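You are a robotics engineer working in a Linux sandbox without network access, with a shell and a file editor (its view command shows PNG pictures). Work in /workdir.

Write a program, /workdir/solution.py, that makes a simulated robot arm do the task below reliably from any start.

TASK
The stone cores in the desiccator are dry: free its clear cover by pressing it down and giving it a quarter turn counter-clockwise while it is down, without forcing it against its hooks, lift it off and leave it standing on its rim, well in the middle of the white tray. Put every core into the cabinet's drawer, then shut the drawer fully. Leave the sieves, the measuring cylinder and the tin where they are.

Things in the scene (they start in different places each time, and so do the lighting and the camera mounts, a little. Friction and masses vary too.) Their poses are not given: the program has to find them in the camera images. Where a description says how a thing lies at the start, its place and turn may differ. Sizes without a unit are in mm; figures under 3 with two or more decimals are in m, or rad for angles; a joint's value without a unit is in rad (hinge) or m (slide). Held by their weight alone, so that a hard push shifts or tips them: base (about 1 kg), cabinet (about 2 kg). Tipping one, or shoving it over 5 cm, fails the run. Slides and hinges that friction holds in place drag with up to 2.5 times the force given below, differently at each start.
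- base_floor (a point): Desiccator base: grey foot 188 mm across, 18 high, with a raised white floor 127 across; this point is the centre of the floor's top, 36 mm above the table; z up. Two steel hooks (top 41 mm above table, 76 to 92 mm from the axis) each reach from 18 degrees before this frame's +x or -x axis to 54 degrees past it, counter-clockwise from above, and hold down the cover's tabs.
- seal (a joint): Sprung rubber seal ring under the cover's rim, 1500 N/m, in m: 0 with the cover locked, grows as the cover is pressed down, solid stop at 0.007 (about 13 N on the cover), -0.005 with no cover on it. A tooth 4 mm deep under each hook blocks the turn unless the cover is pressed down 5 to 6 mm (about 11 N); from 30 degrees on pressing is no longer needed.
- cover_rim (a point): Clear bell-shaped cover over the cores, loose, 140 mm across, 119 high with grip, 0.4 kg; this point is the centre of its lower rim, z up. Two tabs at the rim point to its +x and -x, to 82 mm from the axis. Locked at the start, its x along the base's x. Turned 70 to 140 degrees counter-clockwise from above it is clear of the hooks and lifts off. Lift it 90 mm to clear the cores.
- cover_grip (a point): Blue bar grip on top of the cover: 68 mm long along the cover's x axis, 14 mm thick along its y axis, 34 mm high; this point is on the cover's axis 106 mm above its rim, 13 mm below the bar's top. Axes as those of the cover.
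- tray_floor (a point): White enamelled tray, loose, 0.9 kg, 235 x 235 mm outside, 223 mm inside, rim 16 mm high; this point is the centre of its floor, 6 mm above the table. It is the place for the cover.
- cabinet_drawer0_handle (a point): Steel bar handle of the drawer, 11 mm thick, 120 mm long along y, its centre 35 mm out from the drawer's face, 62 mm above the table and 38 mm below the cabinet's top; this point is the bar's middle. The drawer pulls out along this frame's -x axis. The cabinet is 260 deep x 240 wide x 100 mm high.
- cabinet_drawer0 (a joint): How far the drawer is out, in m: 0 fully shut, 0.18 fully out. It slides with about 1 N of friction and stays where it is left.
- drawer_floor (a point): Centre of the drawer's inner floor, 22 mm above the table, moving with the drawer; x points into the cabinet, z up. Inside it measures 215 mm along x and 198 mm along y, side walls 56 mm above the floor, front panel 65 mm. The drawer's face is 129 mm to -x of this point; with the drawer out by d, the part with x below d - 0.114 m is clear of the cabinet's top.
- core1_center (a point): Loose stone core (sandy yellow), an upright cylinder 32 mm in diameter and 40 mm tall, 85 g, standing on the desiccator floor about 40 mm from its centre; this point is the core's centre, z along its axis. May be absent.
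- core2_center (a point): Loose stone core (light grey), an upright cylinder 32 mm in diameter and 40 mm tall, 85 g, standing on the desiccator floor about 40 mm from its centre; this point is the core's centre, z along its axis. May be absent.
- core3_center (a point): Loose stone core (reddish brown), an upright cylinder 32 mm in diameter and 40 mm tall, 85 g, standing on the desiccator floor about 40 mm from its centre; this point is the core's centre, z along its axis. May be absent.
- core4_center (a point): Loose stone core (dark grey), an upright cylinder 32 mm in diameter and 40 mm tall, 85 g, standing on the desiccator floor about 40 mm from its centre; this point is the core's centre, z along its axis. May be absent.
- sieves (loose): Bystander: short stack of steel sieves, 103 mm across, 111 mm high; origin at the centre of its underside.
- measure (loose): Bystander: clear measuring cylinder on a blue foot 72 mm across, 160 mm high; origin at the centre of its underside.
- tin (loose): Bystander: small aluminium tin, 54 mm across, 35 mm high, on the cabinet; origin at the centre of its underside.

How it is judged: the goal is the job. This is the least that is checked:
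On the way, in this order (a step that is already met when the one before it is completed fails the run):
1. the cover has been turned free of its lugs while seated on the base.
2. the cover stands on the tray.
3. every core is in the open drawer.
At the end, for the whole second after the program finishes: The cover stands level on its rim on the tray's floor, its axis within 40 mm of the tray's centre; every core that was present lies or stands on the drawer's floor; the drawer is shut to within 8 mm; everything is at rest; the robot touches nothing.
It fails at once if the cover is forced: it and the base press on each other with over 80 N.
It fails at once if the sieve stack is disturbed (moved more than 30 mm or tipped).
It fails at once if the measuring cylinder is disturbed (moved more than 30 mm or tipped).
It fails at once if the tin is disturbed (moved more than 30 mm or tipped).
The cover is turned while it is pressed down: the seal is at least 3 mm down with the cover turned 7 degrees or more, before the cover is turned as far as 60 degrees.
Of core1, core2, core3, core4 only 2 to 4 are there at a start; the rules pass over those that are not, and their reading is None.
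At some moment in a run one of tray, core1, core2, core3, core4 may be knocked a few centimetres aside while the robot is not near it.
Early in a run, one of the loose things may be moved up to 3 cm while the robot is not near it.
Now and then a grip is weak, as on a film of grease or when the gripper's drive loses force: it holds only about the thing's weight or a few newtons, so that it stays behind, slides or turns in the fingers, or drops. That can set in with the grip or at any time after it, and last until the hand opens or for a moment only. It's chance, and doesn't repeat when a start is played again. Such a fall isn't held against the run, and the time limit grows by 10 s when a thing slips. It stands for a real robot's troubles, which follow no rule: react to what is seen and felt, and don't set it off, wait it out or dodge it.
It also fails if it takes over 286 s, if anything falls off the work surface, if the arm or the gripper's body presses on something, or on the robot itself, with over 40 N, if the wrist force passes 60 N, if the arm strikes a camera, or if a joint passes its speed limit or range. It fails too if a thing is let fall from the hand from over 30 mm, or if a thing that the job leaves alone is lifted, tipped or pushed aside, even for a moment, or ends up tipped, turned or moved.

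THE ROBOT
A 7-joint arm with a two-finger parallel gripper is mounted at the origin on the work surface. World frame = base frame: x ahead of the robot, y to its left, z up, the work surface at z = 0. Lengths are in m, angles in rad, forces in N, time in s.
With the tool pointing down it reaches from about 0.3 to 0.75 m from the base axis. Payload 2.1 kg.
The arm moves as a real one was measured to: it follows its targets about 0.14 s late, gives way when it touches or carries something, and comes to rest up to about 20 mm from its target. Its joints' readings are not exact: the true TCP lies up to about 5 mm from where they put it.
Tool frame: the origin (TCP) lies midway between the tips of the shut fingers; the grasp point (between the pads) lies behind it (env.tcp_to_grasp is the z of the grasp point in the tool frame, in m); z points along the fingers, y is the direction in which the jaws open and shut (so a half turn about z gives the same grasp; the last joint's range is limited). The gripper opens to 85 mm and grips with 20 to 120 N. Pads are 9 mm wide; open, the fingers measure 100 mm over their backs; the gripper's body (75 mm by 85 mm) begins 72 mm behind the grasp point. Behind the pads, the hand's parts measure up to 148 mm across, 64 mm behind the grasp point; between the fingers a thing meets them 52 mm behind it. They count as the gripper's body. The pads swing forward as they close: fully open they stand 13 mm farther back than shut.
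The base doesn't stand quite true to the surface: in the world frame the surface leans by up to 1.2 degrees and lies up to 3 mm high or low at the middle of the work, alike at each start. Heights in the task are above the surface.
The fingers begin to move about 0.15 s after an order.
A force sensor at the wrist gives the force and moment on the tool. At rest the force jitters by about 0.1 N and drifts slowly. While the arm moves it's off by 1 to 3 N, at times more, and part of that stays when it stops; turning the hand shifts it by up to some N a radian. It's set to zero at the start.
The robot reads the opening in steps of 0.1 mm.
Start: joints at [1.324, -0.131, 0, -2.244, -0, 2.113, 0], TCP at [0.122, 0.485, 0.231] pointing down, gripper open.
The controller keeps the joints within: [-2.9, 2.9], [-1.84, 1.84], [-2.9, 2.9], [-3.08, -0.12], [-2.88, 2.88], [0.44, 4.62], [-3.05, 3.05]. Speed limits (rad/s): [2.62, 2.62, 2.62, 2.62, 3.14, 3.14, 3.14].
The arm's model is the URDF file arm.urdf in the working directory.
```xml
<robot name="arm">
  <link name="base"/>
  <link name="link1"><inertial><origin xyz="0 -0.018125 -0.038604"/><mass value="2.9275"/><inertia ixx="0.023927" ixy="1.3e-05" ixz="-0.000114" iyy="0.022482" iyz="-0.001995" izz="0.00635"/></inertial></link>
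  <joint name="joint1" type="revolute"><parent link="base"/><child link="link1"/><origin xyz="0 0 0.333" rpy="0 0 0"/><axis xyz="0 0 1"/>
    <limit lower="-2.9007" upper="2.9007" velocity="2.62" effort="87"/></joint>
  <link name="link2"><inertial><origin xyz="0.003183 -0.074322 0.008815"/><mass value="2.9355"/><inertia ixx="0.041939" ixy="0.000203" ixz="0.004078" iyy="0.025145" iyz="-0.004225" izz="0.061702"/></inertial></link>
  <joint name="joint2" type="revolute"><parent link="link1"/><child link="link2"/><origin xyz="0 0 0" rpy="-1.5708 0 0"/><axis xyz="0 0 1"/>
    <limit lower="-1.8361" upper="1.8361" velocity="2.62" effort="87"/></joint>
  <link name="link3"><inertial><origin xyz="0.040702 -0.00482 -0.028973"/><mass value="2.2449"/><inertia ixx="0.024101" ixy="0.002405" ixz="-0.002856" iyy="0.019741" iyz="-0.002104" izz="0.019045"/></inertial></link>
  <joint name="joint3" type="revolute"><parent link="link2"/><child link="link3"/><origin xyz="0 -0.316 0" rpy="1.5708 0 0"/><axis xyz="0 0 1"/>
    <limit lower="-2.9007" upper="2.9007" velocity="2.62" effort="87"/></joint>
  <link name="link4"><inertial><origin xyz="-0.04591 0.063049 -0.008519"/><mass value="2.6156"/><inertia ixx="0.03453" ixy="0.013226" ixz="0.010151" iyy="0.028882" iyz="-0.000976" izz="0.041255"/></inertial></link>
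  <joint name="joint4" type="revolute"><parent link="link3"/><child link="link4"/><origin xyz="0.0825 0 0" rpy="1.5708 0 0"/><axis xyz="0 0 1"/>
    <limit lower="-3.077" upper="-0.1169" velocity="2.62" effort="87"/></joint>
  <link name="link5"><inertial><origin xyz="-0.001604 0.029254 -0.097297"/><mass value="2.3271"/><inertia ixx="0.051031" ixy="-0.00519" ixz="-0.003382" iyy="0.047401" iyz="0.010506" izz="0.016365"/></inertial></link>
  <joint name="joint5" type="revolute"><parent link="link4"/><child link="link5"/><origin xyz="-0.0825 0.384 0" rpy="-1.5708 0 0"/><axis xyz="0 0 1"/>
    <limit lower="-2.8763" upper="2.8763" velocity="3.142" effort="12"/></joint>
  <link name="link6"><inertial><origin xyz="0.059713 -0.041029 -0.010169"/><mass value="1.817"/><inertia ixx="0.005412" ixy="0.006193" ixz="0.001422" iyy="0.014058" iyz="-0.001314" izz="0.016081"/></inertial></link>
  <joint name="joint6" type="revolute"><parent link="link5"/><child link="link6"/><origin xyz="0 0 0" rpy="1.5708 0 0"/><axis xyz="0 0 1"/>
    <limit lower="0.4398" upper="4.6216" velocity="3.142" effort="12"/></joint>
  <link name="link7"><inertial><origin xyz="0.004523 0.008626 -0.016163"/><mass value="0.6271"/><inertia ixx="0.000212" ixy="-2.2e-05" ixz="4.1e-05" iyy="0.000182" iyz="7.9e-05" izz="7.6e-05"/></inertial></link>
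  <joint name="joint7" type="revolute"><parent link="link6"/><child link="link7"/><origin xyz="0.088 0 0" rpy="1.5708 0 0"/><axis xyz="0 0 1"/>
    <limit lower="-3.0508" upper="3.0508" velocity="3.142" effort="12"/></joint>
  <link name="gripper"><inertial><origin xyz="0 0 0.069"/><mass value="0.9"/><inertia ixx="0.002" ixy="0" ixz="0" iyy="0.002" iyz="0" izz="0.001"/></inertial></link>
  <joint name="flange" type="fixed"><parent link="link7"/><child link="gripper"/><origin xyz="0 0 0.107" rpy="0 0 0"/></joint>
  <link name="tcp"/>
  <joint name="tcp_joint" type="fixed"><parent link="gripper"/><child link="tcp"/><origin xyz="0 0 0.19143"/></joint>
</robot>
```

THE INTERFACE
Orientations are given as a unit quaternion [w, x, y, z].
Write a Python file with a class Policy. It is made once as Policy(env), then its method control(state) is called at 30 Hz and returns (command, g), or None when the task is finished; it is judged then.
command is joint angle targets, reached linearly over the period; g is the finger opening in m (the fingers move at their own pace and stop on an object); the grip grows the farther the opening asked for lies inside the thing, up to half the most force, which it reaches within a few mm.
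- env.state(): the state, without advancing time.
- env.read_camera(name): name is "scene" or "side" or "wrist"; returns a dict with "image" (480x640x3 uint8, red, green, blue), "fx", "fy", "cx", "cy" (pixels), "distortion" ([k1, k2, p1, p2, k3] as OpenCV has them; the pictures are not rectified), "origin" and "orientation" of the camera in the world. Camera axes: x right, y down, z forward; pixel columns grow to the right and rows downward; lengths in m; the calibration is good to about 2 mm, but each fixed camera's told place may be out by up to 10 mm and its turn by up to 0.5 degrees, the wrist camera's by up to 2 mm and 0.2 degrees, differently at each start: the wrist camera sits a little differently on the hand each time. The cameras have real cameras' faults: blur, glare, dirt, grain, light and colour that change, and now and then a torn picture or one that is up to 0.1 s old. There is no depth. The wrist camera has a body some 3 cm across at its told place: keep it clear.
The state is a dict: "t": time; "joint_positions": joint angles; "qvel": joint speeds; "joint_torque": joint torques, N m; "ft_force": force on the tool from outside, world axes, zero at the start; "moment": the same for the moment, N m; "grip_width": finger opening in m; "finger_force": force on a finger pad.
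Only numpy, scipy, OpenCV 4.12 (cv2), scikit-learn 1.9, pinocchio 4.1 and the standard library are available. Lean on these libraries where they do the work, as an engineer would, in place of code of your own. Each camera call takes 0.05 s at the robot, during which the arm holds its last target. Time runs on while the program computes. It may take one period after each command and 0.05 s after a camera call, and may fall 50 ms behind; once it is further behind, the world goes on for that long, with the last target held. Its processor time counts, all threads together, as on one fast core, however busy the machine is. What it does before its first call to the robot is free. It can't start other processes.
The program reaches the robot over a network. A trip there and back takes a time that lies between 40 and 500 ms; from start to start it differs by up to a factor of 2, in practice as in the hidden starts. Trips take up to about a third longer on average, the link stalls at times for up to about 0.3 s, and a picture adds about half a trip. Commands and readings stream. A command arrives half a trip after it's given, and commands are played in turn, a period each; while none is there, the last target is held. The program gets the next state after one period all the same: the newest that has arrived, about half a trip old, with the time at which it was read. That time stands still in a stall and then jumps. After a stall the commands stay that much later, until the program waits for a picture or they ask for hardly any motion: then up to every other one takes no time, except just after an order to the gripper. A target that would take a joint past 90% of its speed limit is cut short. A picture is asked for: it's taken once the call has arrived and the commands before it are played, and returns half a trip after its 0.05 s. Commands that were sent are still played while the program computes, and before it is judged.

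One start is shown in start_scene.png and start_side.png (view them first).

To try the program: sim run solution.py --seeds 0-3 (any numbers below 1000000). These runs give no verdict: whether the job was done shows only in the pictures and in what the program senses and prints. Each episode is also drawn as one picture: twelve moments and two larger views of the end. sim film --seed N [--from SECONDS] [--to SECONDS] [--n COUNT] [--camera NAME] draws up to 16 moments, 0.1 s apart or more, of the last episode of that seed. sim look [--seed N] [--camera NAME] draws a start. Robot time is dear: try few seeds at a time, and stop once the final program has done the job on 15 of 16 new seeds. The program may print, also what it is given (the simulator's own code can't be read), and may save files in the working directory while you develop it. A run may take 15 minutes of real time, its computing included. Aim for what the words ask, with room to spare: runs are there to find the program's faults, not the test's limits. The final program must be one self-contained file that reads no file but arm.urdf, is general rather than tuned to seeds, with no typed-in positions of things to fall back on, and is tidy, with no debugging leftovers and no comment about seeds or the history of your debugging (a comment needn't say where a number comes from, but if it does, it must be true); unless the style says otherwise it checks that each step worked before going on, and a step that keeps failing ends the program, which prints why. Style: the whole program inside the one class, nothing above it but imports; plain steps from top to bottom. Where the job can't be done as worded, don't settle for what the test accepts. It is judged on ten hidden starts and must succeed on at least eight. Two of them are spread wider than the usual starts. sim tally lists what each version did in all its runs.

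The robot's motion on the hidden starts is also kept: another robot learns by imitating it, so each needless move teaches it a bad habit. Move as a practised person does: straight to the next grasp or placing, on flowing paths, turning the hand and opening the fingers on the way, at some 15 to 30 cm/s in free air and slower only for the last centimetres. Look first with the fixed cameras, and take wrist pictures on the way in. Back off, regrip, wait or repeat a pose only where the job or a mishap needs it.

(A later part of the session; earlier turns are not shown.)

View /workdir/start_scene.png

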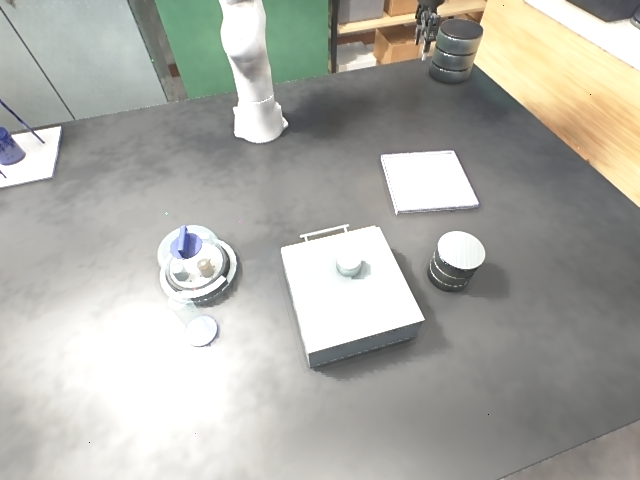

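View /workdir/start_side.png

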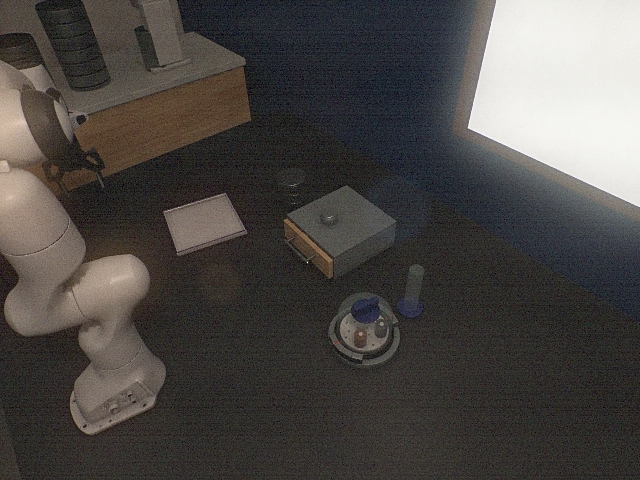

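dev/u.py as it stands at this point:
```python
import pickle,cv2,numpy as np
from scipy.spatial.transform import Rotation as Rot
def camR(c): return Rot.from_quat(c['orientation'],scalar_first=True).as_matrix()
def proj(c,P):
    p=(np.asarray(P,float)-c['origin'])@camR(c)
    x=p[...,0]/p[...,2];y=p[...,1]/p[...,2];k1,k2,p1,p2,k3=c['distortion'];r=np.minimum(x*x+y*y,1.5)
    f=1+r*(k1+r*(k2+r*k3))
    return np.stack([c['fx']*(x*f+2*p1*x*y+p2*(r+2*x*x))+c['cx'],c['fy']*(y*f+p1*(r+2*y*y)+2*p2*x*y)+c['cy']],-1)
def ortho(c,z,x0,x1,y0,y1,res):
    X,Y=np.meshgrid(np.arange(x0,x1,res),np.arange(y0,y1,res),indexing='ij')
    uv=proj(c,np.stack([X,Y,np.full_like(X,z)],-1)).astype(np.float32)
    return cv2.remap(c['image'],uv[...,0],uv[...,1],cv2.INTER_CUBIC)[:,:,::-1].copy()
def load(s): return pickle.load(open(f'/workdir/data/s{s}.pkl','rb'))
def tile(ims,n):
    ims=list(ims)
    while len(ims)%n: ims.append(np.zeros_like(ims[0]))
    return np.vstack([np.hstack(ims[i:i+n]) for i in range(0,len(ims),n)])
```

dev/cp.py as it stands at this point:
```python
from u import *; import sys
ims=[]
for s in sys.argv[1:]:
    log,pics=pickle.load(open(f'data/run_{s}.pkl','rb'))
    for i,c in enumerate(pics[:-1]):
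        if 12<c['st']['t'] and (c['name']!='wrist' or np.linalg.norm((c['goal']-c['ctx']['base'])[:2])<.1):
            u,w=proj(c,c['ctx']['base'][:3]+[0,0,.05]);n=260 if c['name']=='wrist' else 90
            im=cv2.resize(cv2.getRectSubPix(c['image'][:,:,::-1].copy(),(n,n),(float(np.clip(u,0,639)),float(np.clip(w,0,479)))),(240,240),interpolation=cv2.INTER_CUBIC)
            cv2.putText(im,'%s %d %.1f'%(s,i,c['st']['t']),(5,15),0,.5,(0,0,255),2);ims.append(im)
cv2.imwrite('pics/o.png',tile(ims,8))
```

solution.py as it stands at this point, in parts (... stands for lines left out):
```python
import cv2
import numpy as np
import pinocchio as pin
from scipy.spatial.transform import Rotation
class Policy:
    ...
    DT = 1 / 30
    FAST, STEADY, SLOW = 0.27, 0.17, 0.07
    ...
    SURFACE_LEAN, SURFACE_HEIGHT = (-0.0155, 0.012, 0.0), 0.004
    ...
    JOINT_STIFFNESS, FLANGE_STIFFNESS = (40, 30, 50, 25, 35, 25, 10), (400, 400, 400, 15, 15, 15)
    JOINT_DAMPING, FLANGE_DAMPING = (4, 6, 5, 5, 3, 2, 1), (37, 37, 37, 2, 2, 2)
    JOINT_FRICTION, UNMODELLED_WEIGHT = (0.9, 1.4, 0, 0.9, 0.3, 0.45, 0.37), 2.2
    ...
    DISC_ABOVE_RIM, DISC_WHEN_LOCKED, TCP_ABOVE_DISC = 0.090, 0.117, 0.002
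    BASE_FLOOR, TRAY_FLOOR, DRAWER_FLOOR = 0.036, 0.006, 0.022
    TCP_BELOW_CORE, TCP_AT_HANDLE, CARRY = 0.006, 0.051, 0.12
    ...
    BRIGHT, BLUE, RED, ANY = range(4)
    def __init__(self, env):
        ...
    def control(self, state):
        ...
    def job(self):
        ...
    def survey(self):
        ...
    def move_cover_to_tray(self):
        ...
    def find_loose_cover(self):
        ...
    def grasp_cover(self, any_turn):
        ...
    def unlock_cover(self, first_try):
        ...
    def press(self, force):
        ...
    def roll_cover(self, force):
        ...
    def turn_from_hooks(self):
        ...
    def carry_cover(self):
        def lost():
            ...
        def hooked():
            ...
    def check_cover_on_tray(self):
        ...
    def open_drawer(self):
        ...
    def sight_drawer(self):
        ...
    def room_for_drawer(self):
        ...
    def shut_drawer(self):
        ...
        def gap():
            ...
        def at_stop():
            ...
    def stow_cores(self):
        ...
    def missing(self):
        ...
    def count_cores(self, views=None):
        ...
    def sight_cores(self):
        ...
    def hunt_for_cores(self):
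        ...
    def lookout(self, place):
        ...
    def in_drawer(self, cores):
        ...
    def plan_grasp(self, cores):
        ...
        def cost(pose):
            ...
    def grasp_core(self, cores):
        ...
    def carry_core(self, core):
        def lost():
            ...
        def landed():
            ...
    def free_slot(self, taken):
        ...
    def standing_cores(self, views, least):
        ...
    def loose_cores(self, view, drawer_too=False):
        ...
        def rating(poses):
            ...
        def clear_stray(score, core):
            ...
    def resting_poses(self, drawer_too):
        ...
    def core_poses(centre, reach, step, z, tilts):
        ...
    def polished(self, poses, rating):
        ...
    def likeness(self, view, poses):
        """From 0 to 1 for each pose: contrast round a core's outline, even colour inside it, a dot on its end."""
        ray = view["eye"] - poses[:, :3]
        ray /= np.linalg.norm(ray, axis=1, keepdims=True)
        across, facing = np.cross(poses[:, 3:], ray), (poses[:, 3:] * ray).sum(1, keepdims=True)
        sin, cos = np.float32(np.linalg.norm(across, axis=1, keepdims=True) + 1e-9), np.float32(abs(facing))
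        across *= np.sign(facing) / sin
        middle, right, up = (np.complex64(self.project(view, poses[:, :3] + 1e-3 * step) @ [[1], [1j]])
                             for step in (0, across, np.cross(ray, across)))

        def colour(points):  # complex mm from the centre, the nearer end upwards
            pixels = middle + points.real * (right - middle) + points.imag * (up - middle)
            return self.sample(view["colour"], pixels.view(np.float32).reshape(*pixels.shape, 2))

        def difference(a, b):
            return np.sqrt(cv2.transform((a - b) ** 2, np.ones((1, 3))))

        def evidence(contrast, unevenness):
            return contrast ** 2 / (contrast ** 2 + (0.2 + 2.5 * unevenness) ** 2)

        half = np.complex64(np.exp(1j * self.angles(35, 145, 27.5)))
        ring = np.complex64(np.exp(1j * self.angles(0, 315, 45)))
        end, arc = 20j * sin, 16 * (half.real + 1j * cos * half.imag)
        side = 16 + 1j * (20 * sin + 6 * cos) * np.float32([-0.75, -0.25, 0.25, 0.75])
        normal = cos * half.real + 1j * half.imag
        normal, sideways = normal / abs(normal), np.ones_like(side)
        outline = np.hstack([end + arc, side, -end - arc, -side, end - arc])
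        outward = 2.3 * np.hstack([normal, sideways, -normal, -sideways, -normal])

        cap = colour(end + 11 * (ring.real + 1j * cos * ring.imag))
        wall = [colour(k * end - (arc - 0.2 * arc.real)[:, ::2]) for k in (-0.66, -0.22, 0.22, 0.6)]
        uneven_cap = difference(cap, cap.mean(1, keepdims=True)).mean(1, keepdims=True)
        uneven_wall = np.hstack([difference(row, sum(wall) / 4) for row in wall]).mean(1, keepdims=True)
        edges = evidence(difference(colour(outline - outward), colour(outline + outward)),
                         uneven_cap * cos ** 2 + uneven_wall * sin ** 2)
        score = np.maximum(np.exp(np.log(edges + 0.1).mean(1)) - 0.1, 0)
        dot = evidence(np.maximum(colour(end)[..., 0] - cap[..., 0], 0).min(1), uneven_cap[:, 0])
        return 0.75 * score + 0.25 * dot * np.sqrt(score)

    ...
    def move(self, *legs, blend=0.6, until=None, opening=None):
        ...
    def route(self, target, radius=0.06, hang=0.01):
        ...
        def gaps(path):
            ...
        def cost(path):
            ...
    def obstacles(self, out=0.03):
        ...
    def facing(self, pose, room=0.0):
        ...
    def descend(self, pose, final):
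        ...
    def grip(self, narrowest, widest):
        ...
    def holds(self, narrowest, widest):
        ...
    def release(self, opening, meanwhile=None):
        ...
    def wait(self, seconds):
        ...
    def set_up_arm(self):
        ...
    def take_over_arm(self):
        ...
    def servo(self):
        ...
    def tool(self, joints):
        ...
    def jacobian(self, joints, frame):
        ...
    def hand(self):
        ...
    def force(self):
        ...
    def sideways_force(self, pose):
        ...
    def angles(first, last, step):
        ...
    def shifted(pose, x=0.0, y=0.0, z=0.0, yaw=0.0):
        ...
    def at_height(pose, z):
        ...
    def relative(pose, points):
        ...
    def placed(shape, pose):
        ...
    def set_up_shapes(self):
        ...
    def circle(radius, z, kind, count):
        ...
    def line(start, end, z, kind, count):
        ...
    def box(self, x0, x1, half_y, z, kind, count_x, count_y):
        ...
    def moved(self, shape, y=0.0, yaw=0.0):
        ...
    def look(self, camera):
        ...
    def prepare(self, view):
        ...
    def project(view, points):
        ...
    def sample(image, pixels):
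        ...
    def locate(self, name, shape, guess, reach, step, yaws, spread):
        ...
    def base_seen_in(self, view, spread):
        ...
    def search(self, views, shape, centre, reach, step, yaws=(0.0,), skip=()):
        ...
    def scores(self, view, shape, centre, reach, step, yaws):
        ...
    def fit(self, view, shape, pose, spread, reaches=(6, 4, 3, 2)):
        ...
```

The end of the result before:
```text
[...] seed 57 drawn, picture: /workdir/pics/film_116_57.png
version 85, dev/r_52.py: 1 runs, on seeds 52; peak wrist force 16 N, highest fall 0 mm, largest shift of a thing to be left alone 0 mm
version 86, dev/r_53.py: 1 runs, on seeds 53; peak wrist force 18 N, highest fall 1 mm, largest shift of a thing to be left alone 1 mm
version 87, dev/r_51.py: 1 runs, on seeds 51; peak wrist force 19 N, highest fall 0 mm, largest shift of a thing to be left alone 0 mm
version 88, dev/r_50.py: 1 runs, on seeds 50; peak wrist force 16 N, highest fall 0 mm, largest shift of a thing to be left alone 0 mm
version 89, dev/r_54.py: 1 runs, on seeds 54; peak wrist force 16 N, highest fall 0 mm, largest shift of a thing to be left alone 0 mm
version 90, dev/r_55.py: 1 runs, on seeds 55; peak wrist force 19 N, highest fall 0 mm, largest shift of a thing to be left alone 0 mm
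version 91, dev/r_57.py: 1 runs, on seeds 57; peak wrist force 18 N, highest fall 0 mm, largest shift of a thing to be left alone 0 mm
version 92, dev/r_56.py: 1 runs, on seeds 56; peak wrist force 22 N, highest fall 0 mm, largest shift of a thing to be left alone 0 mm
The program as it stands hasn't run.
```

```bash
cd /workdir && cat > dev/ends.py <<'E'
import sys,glob,cv2,numpy as np
from u import tile
ims=[]
for s in sys.argv[1:]:
    f=max(glob.glob(f'pics/film_*_{s}.png'),key=lambda p:int(p.split('_')[1]));im=cv2.imread(f)
    a=np.hstack([cv2.resize(im[450:675,600:900],(480,360),interpolation=cv2.INTER_CUBIC),cv2.resize(im[675:,600:],(480,360),interpolation=cv2.INTER_AREA)])
    cv2.putText(a,s,(5,60),0,1,(0,0,255),2);ims.append(a)
cv2.imwrite('pics/o2.png',tile(ims,2))
E
python dev/ends.py 50 51 52 53 54 55 56 57; python dev/cp.py 57 51; grep -E "standing|LOOSE" data/out_57.txt
```

View /workdir/pics/o2.png

View /workdir/pics/o.png

```text
    0.2 standing 0.45 []
    0.2 standing 0.3 [[29, -40, [4, 36]]]
    13.9 standing 0.45 [[26, 27, [50, 4]]]
    20.3 standing 0.45 [[26, 27, [49, 1]]]
    22.6 standing 0.55 [[29, 26, [58]], [-22, 34, [80]]]
    27.5 standing 0.45 [[-23, 38, [16, 85]]]
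    30.1 standing 0.55 []
    30.3 standing 0.45 [[-23, 39, [13, 83]]]
    30.3 LOOSE [([0.483, 0.327, 0.058, 0.039, -0.066, 0.997], 37, 30)]
    32.3 standing 0.45 [[-23, 39, [13, 83]]]
    32.3 LOOSE [([0.485, 0.328, 0.058, -0.04, -0.056, 0.998], 62, 79)]
    38.0 standing 0.45 []
```

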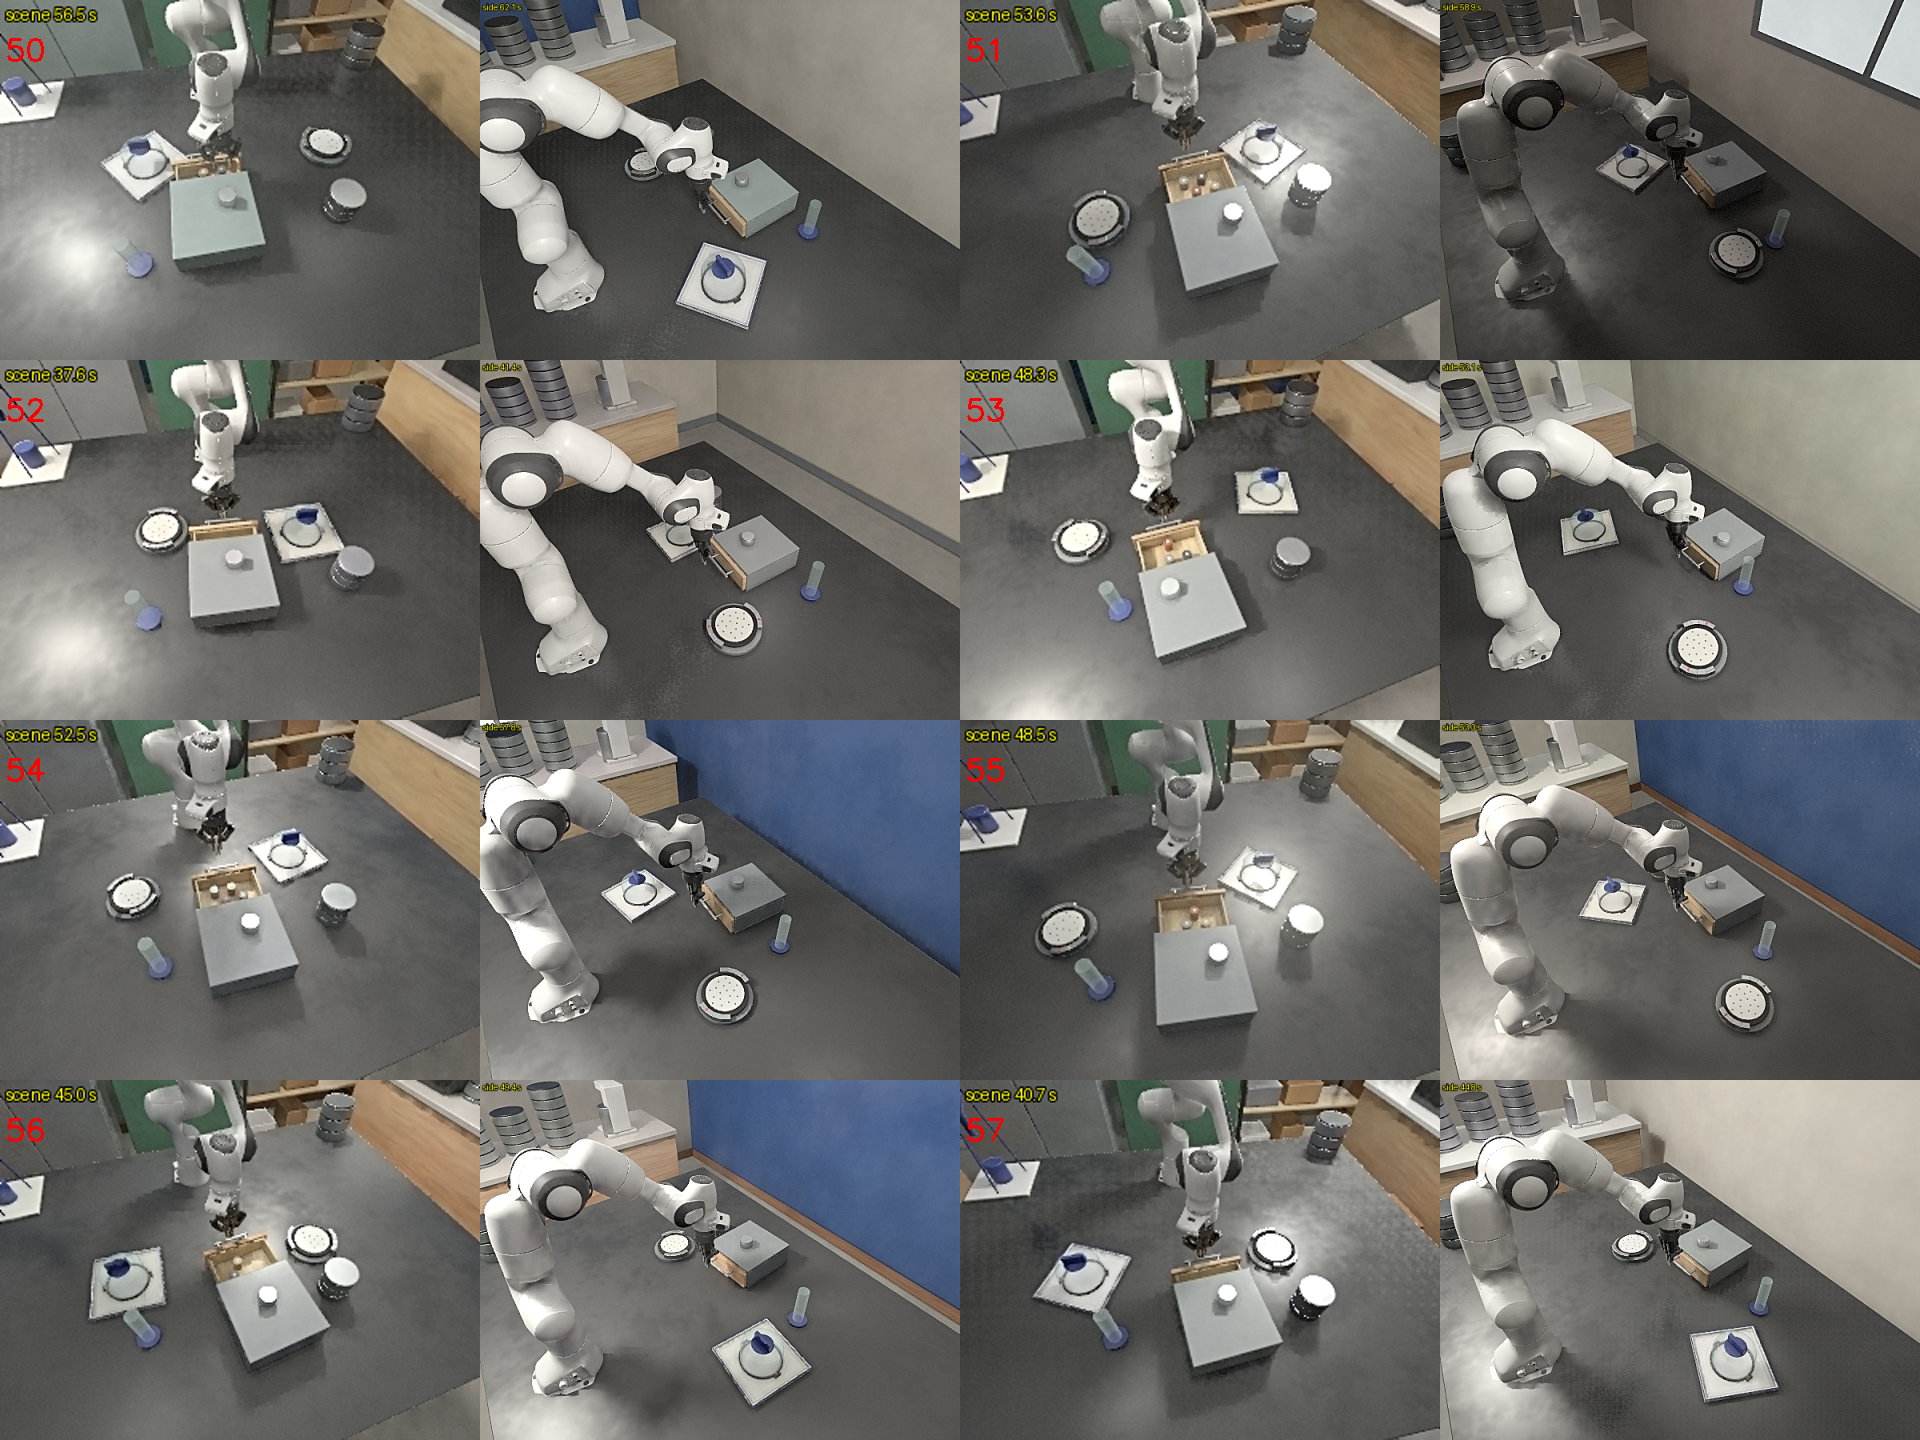

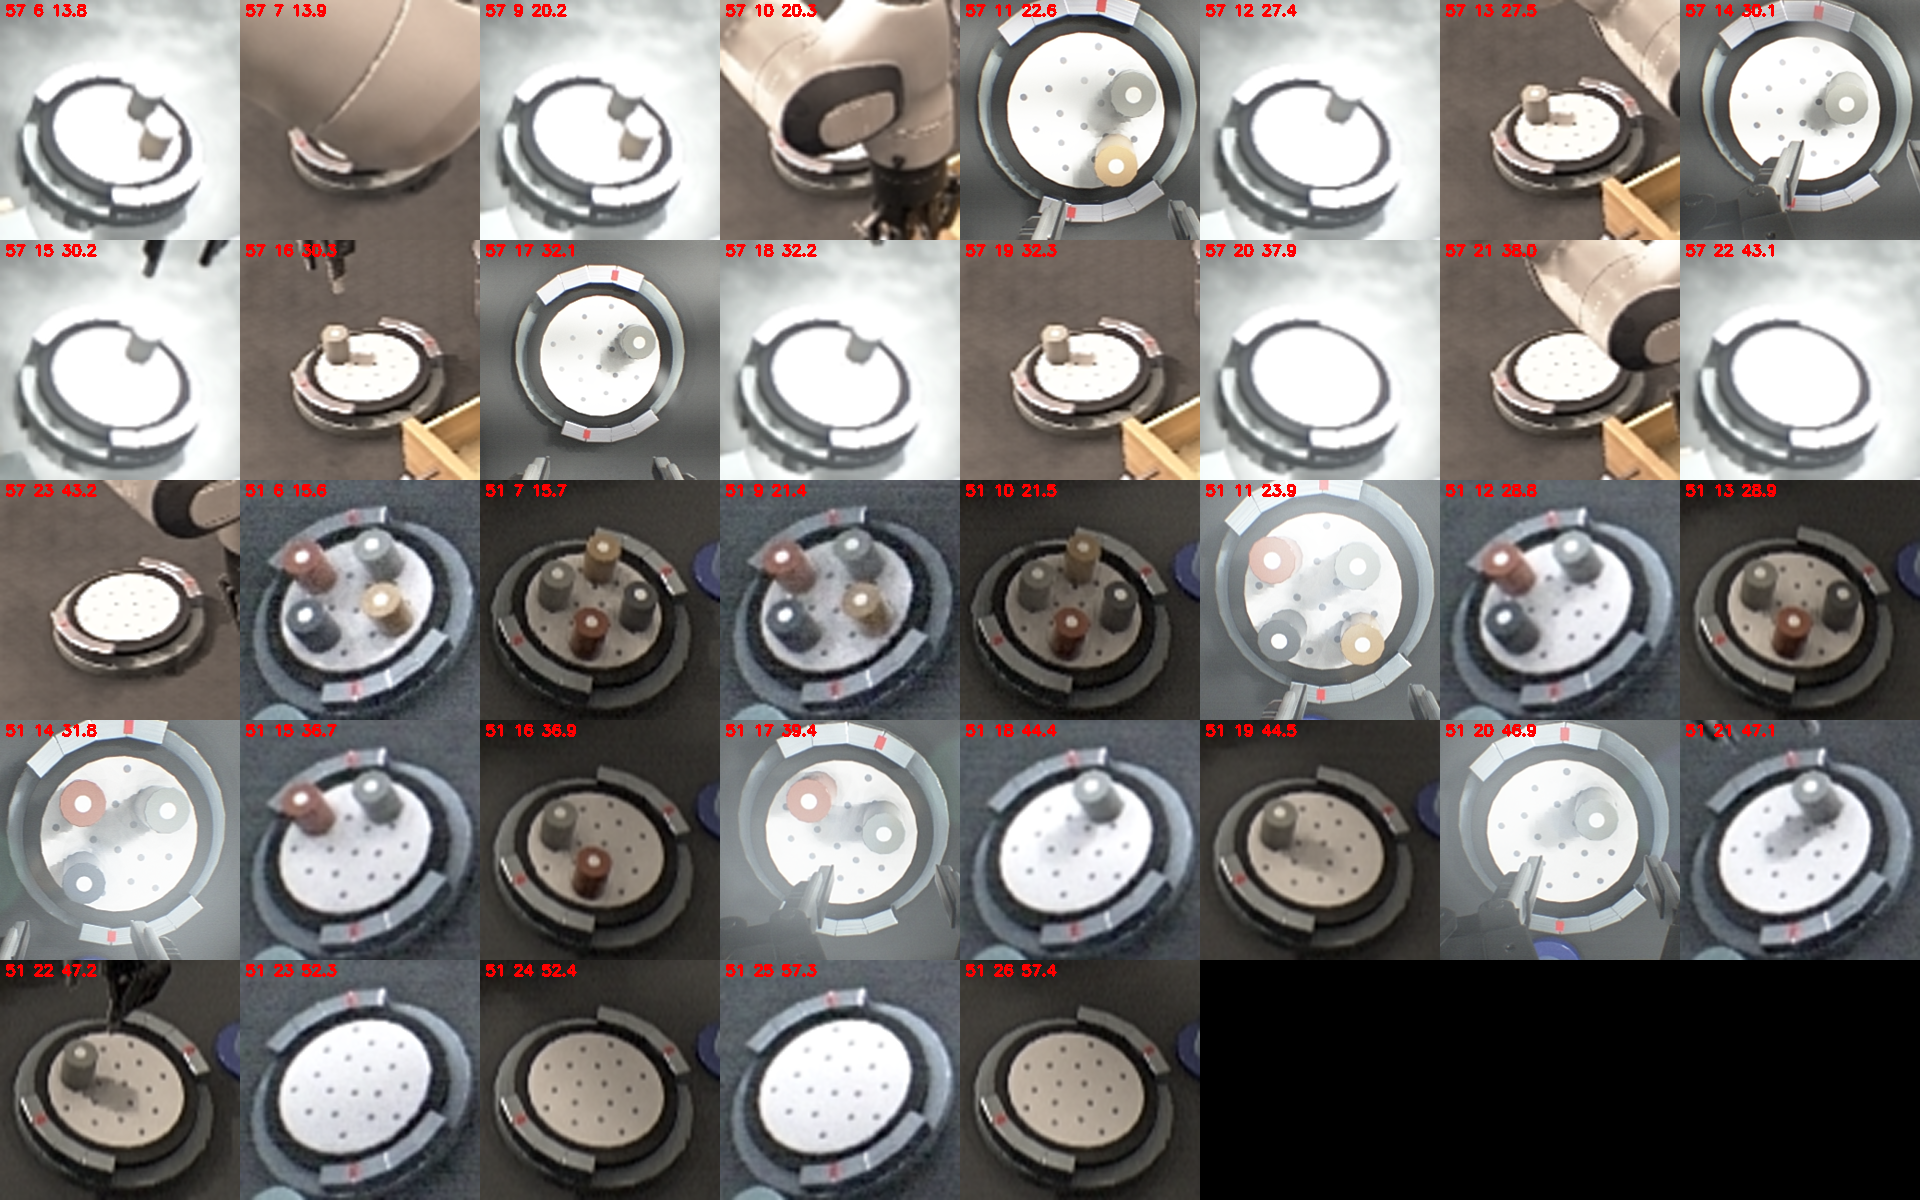

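```bash
cd /workdir && mkdir -p data/r2 && cp data/run_5[0-7].pkl data/r2/ && cat > dev/ci.py <<'E'
from u import *
import sys; sys.path.insert(0,'.')
np.set_printoptions(precision=2,suppress=True,linewidth=200)
src=open('solution.py').read()
def mk(subs):
    s=src
    for a,b in subs: assert a in s,a; s=s.replace(a,b)
    d={};exec(s,d);return d['Policy'](None)
P=mk([("        return 0.75 * score","        self.E=edges,dot,uneven_cap,uneven_wall\n        return 0.75 * score")])
for s,i in((57,14),(57,11),(51,20),(51,17),(57,12)):
    log,pics=pickle.load(open(f'data/r2/run_{s}.pkl','rb'));v=P.prepare(pics[i]);P.base=v['ctx']['base'];b=P.base_seen_in(v,[.01,.01,.002])
    H=P.core_poses(b,.051,.0015,b[2]+.056,[(0,1)]);H=H[(H[:,1]>b[1]+.01)&(H[:,0]<b[0])];sc=P.likeness(v,H);k=sc.argmax();print(s,i,b*1e3,H[k]*1e3,sc[k],[e[k] for e in P.E])
P=mk([])
for dz in ((0,0),(.004,0),(.004,-.004),(.004,-.007)):
  R=[]
  for s in range(50,58):
    log,pics=pickle.load(open(f'data/r2/run_{s}.pkl','rb'));r=[]
    for p in pics[-3:-1]:
        v=P.prepare(p);c=v['ctx'];T=P.at_height(c['tray'],dz[0]);C=P.at_height(c['cover'],.096+dz[1])
        t,a=P.search([v],P.tray_shape,T,.08,.003,T[3]+P.angles(-44,44,4));k,b=P.search([v],P.disc_shape,C,.1,.003);r+=list((k-t)[:2]*1e3)+[min(a,b)]
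    R.append(r)
  R=np.array(R);print(dz,R.mean(0),R.std(0))
print(R)
E
python dev/ci.py
```

```text
57 14 [507.53 290.75   1.96   0.  ] [ 486.53  325.25   57.96    0.      0.   1000.  ] 0.3760222 [array([0.46, 0.36, 0.81, 0.82, 0.8 , 0.37, 0.49, 0.57, 0.46, 0.25, 0.39, 0.41, 0.55, 0.69, 0.8 , 0.73, 0.62, 0.14, 0.58, 0.23, 0.08, 0.02, 0.01], dtype=float32), np.float32(0.5557546), array([0.45], dtype=float32), array([0.2], dtype=float32)]
57 11 [507.78 290.74   1.45   0.  ] [ 485.28  323.74   57.45    0.      0.   1000.  ] 0.8260513 [array([0.88, 0.74, 0.95, 0.94, 0.93, 0.44, 0.69, 0.8 , 0.86, 0.92, 0.68, 0.92, 0.94, 0.92, 0.94, 0.92, 0.94, 0.93, 0.92, 0.88, 0.47, 0.87, 0.66], dtype=float32), np.float32(0.9364189), array([0.14], dtype=float32), array([0.31], dtype=float32)]
51 20 [ 575.89 -311.38   -3.44    0.  ] [ 553.39 -281.38   52.56    0.      0.   1000.  ] 0.38886517 [array([0.31, 0.73, 0.76, 0.81, 0.8 , 0.32, 0.33, 0.36, 0.45, 0.12, 0.64, 0.69, 0.78, 0.04, 0.73, 0.71, 0.03, 0.07, 0.63, 0.42, 0.05, 0.37, 0.28], dtype=float32), np.float32(0.74578536), array([0.25], dtype=float32), array([0.24], dtype=float32)]
51 17 [ 576.26 -312.03   -3.38    0.  ] [ 552.26 -285.03   52.62    0.      0.   1000.  ] 0.49164194 [array([0.69, 0.72, 0.77, 0.61, 0.54, 0.4 , 0.04, 0.8 , 0.09, 0.48, 0.84, 0.88, 0.93, 0.5 , 0.62, 0.77, 0.65, 0.25, 0.71, 0.04, 0.65, 0.34, 0.41], dtype=float32), np.float32(0.77359337), array([0.22], dtype=float32), array([0.22], dtype=float32)]
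57 12 [511.31 289.54   1.54   0.  ] [ 485.81  324.04   57.54    0.      0.   1000.  ] 0.27239 [array([0.  , 0.  , 0.  , 0.  , 0.  , 0.52, 0.91, 0.66, 0.  , 0.94, 0.98, 0.98, 0.97, 0.44, 0.  , 0.4 , 0.92, 0.9 , 0.96, 0.97, 0.96, 0.96, 0.86], dtype=float32), np.float32(0.0), array([0.], dtype=float32), array([0.26], dtype=float32)]
(0, 0) [  8.79  -1.81   0.67  -1.34 -11.18   0.72] [4.32 4.32 0.15 4.48 4.08 0.22]
(0.004, 0) [ 5.41 -0.31  0.67  0.54 -7.43  0.72] [4.66 2.74 0.15 4.87 4.24 0.22]
(0.004, -0.004) [ 2.04  0.44  0.67  1.66 -4.06  0.72] [4.24 2.78 0.16 4.49 3.41 0.22]
(0.004, -0.007) [-0.96  1.57  0.66  3.91 -1.43  0.72] [4.5  2.98 0.16 3.65 2.78 0.22]
[[-5.98  0.02  0.73  0.02  0.02  0.85]
 [-3.22  4.33  0.47  2.78 -4.67  0.78]
 [ 2.   -1.13  0.82  5.   -7.13  0.15]
 [ 2.99 -0.    0.72  5.99 -0.    0.79]
 [ 2.72  2.07  0.71  8.72  2.07  0.77]
 [-9.19  8.14  0.36  8.81 -0.86  0.77]
 [-1.11 -0.33  0.66  1.89 -0.33  0.83]
 [ 4.11 -0.55  0.84 -1.89 -0.55  0.84]]
```

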